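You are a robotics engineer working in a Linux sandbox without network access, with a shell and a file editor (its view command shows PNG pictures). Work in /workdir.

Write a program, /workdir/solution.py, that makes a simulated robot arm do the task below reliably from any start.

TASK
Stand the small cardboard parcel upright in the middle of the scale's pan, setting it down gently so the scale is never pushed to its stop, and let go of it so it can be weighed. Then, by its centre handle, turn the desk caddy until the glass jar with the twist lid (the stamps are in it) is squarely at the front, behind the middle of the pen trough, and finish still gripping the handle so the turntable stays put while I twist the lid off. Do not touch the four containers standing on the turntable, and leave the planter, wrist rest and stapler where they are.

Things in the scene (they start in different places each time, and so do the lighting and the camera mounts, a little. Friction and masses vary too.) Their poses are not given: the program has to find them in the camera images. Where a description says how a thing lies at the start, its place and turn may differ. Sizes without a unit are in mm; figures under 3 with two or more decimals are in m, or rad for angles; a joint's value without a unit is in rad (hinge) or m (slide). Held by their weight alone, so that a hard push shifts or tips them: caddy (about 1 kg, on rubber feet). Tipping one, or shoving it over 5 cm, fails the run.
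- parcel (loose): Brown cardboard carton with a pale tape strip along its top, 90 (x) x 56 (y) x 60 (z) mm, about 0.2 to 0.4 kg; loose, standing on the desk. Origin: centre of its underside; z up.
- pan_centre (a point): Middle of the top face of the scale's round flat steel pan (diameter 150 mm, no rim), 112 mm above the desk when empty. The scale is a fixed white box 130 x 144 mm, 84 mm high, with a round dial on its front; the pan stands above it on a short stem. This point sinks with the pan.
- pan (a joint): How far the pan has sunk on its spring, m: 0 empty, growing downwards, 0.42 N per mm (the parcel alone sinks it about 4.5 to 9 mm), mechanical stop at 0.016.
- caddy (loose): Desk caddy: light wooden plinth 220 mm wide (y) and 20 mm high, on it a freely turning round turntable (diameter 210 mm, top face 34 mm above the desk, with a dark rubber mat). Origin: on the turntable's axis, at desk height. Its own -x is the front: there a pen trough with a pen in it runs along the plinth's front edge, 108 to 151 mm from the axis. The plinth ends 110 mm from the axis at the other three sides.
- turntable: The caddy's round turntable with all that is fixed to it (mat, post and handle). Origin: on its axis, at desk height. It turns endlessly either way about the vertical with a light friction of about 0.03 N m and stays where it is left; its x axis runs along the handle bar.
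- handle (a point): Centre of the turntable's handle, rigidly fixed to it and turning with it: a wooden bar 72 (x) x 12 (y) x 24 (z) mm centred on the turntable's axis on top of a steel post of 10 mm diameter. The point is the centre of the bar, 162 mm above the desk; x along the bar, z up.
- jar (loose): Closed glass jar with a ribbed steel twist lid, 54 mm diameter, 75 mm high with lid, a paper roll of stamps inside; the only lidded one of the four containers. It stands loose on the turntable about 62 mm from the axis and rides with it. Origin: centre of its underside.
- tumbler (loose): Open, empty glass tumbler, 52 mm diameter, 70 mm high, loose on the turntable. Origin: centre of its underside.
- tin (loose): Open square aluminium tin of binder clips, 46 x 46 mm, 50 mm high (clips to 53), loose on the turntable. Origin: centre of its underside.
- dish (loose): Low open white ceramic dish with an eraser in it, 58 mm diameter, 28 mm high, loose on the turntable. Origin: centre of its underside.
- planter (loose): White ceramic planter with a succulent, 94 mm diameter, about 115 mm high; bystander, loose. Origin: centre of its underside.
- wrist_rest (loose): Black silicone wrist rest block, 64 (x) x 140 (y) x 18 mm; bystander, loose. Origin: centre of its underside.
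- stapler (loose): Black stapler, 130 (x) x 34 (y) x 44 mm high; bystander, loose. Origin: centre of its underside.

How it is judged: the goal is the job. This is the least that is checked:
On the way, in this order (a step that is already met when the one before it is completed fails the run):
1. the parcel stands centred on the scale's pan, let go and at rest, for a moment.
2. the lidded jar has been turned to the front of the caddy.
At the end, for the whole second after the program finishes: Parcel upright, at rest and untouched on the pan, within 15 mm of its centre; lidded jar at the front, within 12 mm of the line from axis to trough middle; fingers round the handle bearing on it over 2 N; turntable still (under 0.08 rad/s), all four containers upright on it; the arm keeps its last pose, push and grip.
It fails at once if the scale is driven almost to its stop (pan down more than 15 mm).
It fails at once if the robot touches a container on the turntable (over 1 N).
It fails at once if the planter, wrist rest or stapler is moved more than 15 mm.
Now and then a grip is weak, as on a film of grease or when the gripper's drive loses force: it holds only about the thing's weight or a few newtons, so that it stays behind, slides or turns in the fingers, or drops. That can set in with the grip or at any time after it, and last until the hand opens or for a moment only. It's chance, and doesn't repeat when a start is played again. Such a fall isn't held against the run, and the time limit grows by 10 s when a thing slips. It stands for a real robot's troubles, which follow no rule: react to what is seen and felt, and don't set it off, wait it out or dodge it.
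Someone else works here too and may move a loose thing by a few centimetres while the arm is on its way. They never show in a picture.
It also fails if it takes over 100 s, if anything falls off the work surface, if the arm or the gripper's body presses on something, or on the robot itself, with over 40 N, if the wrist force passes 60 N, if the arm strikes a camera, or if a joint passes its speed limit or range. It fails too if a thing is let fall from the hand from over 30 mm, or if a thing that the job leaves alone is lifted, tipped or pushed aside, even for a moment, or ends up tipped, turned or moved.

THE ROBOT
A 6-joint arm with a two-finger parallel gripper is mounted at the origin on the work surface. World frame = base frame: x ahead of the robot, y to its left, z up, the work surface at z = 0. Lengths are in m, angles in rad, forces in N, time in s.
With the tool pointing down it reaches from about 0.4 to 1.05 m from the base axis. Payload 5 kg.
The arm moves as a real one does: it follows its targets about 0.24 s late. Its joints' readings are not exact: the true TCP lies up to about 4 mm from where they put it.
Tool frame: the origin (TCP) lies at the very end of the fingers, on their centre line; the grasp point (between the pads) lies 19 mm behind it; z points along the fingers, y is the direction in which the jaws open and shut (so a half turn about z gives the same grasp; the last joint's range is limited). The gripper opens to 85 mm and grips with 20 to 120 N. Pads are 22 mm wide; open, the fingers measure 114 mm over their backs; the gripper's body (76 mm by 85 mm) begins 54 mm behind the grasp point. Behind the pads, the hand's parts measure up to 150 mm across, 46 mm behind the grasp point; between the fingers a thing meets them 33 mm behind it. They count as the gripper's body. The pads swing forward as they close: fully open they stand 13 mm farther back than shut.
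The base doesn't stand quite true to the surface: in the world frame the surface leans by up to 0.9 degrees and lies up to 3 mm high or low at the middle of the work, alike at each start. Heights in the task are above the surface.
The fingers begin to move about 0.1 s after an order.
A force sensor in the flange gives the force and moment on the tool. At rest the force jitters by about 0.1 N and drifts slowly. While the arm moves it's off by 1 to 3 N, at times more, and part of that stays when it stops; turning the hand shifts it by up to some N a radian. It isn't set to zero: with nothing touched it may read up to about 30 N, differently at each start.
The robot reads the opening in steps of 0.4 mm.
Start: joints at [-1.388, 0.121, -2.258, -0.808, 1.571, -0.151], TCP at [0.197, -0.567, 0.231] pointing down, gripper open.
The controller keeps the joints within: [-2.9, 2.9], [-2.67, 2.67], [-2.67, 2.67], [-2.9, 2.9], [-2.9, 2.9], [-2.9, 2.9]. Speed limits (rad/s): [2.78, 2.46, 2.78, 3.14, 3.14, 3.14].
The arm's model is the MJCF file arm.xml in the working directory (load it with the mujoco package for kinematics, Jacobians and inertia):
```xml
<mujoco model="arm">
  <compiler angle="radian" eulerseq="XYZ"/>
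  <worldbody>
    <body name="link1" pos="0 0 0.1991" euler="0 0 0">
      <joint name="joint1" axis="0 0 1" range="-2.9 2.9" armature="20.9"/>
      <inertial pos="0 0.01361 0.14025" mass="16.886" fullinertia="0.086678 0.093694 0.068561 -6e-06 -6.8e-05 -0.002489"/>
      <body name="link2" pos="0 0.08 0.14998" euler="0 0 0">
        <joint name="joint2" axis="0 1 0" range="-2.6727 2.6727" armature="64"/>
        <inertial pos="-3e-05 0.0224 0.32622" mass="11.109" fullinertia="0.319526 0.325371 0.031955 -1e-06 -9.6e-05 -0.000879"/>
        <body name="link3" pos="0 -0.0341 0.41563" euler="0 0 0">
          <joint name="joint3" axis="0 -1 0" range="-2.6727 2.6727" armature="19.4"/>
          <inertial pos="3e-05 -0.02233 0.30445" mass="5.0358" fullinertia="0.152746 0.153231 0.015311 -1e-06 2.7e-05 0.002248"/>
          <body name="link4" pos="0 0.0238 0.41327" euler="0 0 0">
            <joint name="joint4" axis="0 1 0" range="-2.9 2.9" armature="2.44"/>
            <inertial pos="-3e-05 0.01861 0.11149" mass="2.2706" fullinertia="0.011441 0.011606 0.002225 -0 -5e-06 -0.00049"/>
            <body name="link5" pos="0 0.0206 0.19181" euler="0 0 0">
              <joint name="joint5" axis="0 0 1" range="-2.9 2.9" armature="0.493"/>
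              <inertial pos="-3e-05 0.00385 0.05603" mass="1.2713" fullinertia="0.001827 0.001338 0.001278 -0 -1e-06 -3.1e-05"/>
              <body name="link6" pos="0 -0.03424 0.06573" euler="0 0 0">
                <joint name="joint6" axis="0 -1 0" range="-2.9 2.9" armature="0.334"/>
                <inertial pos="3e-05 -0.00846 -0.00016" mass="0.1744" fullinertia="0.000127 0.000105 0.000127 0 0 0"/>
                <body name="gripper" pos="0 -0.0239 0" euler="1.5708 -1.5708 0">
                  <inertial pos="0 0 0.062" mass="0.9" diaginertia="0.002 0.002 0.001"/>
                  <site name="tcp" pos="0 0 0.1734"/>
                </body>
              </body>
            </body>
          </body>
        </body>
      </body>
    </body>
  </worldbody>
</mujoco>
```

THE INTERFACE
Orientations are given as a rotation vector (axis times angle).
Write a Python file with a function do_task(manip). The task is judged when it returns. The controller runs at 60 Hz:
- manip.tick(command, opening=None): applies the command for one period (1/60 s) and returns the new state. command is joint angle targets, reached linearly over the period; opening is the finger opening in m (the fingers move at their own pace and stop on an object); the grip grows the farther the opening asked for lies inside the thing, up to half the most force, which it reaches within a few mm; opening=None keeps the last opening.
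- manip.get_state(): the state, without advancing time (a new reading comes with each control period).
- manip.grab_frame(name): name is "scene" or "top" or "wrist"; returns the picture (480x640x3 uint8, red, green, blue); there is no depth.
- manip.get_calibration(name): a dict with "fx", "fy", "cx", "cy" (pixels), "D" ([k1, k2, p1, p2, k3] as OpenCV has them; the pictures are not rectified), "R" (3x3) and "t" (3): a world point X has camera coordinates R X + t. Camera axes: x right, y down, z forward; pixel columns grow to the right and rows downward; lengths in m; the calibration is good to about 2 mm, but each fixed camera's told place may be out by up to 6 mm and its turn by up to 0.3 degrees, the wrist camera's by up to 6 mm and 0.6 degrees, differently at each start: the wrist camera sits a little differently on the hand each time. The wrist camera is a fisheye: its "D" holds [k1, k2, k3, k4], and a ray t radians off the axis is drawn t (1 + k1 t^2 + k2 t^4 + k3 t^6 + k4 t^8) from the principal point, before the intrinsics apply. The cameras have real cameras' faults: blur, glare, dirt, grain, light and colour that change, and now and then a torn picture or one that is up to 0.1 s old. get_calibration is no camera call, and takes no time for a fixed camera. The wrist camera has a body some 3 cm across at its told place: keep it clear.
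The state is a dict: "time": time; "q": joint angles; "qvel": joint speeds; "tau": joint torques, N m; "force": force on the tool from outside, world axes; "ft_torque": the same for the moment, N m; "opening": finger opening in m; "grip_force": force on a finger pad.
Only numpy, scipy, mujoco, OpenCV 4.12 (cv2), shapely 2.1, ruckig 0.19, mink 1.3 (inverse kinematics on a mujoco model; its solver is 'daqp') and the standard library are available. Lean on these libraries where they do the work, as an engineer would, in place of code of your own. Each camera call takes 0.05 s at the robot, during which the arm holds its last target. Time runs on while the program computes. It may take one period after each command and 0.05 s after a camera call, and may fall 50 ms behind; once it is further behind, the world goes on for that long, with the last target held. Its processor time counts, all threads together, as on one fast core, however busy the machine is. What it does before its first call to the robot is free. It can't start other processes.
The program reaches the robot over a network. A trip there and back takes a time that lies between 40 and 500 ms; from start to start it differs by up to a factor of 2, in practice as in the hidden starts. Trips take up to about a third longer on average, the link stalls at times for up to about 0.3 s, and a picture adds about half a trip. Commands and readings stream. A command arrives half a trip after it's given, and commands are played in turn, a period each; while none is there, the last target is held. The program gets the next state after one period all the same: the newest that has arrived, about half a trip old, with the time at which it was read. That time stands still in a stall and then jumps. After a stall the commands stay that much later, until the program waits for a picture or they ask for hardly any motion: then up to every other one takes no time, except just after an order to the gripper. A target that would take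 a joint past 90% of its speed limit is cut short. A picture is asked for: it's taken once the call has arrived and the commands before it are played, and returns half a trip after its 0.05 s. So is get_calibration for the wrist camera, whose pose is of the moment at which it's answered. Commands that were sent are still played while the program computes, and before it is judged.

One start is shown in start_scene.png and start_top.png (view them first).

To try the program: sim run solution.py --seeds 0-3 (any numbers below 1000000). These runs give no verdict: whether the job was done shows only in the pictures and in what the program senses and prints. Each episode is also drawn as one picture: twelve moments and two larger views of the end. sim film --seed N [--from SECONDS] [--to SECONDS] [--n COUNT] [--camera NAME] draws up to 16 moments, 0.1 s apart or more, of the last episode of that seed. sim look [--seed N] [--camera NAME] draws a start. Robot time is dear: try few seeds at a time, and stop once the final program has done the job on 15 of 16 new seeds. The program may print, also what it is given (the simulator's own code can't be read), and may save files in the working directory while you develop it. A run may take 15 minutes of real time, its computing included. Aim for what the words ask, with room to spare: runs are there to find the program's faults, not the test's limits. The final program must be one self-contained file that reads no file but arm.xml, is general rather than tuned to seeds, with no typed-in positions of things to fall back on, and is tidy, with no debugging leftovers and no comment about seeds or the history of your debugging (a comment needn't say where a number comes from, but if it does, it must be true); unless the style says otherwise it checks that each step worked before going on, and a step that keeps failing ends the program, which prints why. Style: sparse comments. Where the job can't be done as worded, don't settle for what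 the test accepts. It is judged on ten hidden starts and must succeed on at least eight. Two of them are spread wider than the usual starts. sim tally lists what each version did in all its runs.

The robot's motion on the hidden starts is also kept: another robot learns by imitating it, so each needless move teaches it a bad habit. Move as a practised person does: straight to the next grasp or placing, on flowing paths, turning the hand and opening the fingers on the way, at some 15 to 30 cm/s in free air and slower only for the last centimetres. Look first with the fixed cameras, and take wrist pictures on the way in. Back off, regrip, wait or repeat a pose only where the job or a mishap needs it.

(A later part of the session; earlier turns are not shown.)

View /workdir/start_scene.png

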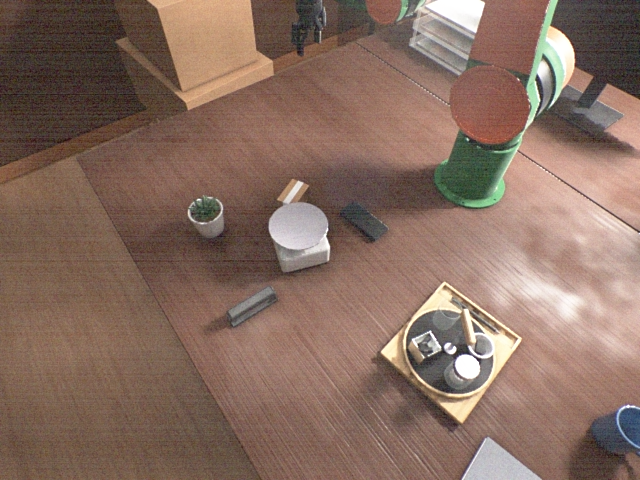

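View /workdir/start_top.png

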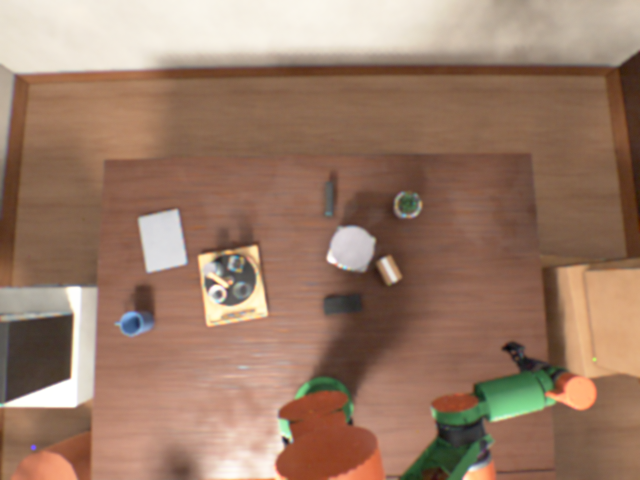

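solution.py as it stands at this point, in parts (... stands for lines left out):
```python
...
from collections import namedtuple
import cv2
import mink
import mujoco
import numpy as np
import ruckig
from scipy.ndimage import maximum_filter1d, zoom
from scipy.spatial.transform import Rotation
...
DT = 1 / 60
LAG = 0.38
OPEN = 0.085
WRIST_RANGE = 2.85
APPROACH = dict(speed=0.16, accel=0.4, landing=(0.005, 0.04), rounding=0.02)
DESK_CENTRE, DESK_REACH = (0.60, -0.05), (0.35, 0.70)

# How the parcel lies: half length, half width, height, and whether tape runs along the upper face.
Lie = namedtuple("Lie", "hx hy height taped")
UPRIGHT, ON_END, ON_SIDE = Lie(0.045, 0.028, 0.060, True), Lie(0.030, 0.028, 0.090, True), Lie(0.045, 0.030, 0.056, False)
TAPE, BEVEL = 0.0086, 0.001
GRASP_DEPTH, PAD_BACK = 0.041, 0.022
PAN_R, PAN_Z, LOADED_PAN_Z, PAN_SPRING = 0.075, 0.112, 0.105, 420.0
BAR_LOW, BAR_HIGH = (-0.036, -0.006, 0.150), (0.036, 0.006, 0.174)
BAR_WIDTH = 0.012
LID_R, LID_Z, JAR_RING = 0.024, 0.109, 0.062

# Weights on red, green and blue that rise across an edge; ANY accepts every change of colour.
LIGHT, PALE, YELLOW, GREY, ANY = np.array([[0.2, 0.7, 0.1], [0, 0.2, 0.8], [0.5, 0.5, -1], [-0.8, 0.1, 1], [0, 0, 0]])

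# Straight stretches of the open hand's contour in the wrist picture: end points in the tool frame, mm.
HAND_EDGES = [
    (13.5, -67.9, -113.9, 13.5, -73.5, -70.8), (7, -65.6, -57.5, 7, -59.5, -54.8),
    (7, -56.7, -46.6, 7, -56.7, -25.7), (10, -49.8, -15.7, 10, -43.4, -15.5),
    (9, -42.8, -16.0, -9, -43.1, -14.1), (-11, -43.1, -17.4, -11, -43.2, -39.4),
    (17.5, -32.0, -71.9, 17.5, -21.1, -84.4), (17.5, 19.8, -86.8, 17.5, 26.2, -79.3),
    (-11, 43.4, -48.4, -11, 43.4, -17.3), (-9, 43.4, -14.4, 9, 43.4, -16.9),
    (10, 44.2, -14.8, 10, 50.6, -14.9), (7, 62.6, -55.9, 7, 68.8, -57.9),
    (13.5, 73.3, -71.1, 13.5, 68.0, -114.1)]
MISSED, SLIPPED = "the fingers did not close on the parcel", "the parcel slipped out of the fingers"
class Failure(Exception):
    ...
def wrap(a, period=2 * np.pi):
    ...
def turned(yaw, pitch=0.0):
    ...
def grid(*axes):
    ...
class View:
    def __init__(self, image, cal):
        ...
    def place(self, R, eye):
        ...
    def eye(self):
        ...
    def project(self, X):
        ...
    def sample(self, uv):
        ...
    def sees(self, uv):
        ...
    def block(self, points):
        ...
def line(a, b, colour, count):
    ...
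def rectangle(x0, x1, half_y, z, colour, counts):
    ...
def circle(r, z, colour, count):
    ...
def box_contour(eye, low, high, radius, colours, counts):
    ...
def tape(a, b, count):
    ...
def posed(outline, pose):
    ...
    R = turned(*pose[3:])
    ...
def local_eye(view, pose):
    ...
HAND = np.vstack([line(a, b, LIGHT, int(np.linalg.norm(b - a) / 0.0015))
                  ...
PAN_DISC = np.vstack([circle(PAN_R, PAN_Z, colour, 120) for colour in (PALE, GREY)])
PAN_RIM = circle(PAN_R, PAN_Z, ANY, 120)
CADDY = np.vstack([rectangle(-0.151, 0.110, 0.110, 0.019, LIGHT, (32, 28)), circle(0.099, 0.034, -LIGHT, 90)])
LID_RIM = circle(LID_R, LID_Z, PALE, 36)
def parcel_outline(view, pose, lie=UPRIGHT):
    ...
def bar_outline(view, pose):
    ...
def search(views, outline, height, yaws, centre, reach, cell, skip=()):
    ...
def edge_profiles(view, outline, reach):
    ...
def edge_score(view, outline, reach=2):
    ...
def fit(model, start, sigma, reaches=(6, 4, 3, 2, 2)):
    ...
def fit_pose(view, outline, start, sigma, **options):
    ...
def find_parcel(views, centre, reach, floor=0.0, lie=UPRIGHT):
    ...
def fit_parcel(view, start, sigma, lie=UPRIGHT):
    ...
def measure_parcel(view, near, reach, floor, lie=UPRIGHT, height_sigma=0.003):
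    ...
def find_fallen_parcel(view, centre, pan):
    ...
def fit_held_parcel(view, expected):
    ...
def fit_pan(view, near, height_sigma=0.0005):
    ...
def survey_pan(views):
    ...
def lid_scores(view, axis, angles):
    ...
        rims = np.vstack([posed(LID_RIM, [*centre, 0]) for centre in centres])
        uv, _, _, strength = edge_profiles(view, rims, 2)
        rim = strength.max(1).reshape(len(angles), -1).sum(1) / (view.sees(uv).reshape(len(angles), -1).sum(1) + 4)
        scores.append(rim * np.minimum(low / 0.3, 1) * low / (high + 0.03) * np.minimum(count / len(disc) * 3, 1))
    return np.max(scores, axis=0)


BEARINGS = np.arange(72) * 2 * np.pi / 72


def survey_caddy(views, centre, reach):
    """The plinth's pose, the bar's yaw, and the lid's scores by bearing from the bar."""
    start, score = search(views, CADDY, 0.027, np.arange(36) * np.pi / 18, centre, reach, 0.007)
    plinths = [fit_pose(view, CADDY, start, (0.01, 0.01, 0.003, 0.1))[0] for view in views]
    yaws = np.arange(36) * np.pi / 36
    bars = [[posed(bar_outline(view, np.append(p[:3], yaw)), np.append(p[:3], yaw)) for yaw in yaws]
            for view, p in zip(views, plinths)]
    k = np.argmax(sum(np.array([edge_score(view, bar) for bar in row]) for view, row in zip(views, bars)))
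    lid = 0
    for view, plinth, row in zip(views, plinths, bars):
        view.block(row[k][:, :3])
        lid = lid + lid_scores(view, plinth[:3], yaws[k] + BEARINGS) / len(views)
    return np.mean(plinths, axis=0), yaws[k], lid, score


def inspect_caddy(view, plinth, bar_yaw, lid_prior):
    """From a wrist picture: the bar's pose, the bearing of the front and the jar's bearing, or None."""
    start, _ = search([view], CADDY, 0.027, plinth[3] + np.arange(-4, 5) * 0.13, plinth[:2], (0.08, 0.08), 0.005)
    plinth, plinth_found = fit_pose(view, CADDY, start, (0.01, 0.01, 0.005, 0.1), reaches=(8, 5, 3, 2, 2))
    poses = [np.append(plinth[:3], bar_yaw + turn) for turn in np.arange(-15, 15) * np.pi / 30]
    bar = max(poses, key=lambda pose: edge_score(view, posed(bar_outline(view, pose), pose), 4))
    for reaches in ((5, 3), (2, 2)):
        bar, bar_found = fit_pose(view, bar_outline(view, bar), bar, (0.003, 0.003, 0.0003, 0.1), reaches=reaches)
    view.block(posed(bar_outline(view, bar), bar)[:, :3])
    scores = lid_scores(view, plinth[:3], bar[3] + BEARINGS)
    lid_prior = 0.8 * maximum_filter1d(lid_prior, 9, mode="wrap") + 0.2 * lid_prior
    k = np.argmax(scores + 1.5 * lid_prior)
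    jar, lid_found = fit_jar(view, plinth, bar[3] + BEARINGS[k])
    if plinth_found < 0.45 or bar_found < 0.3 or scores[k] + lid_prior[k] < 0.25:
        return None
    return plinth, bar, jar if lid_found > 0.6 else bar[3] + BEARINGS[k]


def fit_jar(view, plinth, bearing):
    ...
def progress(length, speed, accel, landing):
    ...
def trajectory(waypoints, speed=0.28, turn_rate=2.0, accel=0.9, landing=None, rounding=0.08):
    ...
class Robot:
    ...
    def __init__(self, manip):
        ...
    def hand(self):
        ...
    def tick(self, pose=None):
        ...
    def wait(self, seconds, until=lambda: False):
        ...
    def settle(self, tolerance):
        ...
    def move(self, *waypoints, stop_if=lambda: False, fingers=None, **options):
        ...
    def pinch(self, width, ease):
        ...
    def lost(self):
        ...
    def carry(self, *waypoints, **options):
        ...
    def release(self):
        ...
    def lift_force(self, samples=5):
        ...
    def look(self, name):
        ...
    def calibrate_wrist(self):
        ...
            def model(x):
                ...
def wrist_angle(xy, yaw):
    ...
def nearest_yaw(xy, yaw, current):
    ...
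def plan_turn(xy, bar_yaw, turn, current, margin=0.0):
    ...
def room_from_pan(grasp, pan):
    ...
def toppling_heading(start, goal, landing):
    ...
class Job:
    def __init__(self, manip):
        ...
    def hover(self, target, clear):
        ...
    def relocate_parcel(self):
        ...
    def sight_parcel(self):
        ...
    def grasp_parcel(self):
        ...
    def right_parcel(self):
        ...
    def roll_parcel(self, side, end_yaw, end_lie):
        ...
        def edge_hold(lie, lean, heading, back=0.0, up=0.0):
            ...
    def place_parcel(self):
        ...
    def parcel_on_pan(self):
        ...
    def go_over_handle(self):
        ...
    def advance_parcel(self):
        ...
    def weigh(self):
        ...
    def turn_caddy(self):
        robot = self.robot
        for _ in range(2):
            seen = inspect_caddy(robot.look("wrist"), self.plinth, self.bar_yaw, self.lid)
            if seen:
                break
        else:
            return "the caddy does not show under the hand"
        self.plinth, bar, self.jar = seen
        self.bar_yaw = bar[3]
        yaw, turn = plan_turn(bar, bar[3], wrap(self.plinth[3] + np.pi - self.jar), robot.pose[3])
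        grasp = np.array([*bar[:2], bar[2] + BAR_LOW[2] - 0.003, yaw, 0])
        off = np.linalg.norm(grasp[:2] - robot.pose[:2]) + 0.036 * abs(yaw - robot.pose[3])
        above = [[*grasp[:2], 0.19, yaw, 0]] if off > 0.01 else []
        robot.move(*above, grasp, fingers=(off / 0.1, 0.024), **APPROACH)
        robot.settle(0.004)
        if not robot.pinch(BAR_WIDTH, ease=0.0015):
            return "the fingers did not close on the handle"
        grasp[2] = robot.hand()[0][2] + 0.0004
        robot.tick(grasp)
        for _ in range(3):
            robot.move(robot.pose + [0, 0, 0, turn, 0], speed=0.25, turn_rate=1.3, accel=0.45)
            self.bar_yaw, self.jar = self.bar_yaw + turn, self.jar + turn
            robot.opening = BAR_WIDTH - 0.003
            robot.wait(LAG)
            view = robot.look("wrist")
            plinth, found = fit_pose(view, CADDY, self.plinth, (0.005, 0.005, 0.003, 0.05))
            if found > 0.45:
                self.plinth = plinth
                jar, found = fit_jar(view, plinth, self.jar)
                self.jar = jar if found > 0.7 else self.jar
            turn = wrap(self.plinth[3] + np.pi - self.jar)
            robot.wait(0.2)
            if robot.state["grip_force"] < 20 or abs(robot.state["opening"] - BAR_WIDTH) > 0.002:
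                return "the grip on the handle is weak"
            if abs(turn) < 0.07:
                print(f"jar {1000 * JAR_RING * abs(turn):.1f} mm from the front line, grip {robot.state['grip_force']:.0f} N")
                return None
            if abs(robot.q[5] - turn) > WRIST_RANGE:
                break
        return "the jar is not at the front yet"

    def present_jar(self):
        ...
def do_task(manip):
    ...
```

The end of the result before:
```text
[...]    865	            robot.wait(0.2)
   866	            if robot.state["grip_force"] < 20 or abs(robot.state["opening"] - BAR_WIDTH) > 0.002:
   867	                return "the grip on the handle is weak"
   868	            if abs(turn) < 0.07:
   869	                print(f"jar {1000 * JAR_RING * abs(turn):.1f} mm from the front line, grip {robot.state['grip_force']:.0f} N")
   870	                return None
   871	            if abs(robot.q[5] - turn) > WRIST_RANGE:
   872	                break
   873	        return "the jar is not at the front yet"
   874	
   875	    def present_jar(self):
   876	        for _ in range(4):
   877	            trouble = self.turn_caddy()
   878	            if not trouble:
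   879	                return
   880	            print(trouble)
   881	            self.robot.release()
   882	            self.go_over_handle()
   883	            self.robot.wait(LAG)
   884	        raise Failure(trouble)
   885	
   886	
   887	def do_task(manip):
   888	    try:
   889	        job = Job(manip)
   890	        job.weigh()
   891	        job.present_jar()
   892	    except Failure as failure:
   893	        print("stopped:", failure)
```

```bash
cd /workdir && python3 - <<'EOF'
s=open('solution.py').read()
s=s.replace('''UPRIGHT, ON_END, ON_SIDE = Lie(0.045, 0.028, 0.060, True), Lie(0.030, 0.028, 0.090, True), Lie(0.045, 0.030, 0.056, False)
''','''UPRIGHT = Lie(0.045, 0.028, 0.060, True)
ON_END = Lie(0.030, 0.028, 0.090, True)
ON_SIDE = Lie(0.045, 0.030, 0.056, False)
''')
s=s.replace('''BEARINGS = np.arange(72) * 2 * np.pi / 72


def survey_caddy''','''def survey_caddy''')
s=s.replace('''LID_R, LID_Z, JAR_RING = 0.024, 0.109, 0.062
''','''LID_R, LID_Z, JAR_RING = 0.024, 0.109, 0.062
BEARINGS = np.arange(72) * 2 * np.pi / 72
''')
s=s.replace('''"""From a wrist picture: the bar's pose, the bearing of the front and the jar's bearing, or None."""''','''"""From a wrist picture: the plinth's pose, the bar's pose and the jar's bearing, or None."""''')
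s=s.replace('''"""The plinth's pose, the bar's yaw, and the lid's scores by bearing from the bar."""''','''"""The plinth's pose, the bar's yaw, the lid's scores by bearing from the bar, and the plinth's score."""''')
s=s.replace('''            if found > 0.45:
                self.plinth = plinth
                jar, found = fit_jar(view, plinth, self.jar)
                self.jar = jar if found > 0.7 else self.jar
''','''            source = "reckoned from the turn"
            if found > 0.45:
                self.plinth = plinth
                jar, found = fit_jar(view, plinth, self.jar)
                if found > 0.7:
                    self.jar, source = jar, "seen"
''')
s=s.replace('''                print(f"jar {1000 * JAR_RING * abs(turn):.1f} mm from the front line, grip {robot.state['grip_force']:.0f} N")
''','''                print(f"jar {1000 * JAR_RING * abs(turn):.1f} mm from the front line ({source}), "
                      f"grip {robot.state['grip_force']:.0f} N")
''')
open('solution.py','w').write(s)
EOF
awk 'length>120{print FILENAME": "FNR}' solution.py; python3 -m py_compile solution.py; python3 -m pyflakes solution.py 2>&1 | head; grep -n "DBG\|print" solution.py; sim run solution.py --seeds 100-103
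```

```text
784:        print(f"letting go with the pan about {1000 * (sink - short):.1f} mm down")
794:                print(f"parcel upright, {1000 * off:.1f} mm from the middle of the pan")
829:                print(trouble)
871:                print(f"jar {1000 * JAR_RING * abs(turn):.1f} mm from the front line ({source}), "
883:            print(trouble)
896:        print("stopped:", failure)
seed 100: ran (19.24 s, 0.61 s of it while the program computed)
  peaks (forces smoothed over 0.04 s; joint_speed as a share of its limit): {'wrist_N': 9.75, 'joint_speed': 0.34}
  printed:
    letting go with the pan about 7.1 mm down
    parcel upright, 1.0 mm from the middle of the pan
    jar 0.3 mm from the front line (seen), grip 58 N
seed 101: ran (19.94 s, 0.56 s of it while the program computed)
  peaks (forces smoothed over 0.04 s; joint_speed as a share of its limit): {'wrist_N': 10.31, 'joint_speed': 0.41}
  printed:
    letting go with the pan about 4.4 mm down
    parcel upright, 0.3 mm from the middle of the pan
    jar 0.6 mm from the front line (reckoned from the turn), grip 58 N
seed 102: ran (17.98 s, 0.55 s of it while the program computed)
  peaks (forces smoothed over 0.04 s; joint_speed as a share of its limit): {'wrist_N': 7.93, 'joint_speed': 0.32}; upsets: ['parcel was moved 26 mm at 2.7 s']
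  printed:
    letting go with the pan about 6.2 mm down
    parcel upright, 2.7 mm from the middle of the pan
    jar 0.7 mm from the front line (reckoned from the turn), grip 58 N
seed 103: ran (20.96 s, 0.62 s of it while the program computed)
  peaks (forces smoothed over 0.04 s; joint_speed as a share of its limit): {'wrist_N': 20.25, 'joint_speed': 0.5}; upsets: ['parcel was moved 18 mm at 2.8 s']
  printed:
    letting go with the pan about 3.7 mm down
    parcel upright, 2.5 mm from the middle of the pan
    jar 0.0 mm from the front line (reckoned from the turn), grip 59 N
seed 100 drawn, picture: /workdir/pics/film_55_100.png
seed 101 drawn, picture: /workdir/pics/film_55_101.png
seed 102 drawn, picture: /workdir/pics/film_55_102.png
seed 103 drawn, picture: /workdir/pics/film_55_103.png
4 run
```

View /workdir/pics/film_55_100.png

View /workdir/pics/film_55_101.png

View /workdir/pics/film_55_102.png

View /workdir/pics/film_55_103.png

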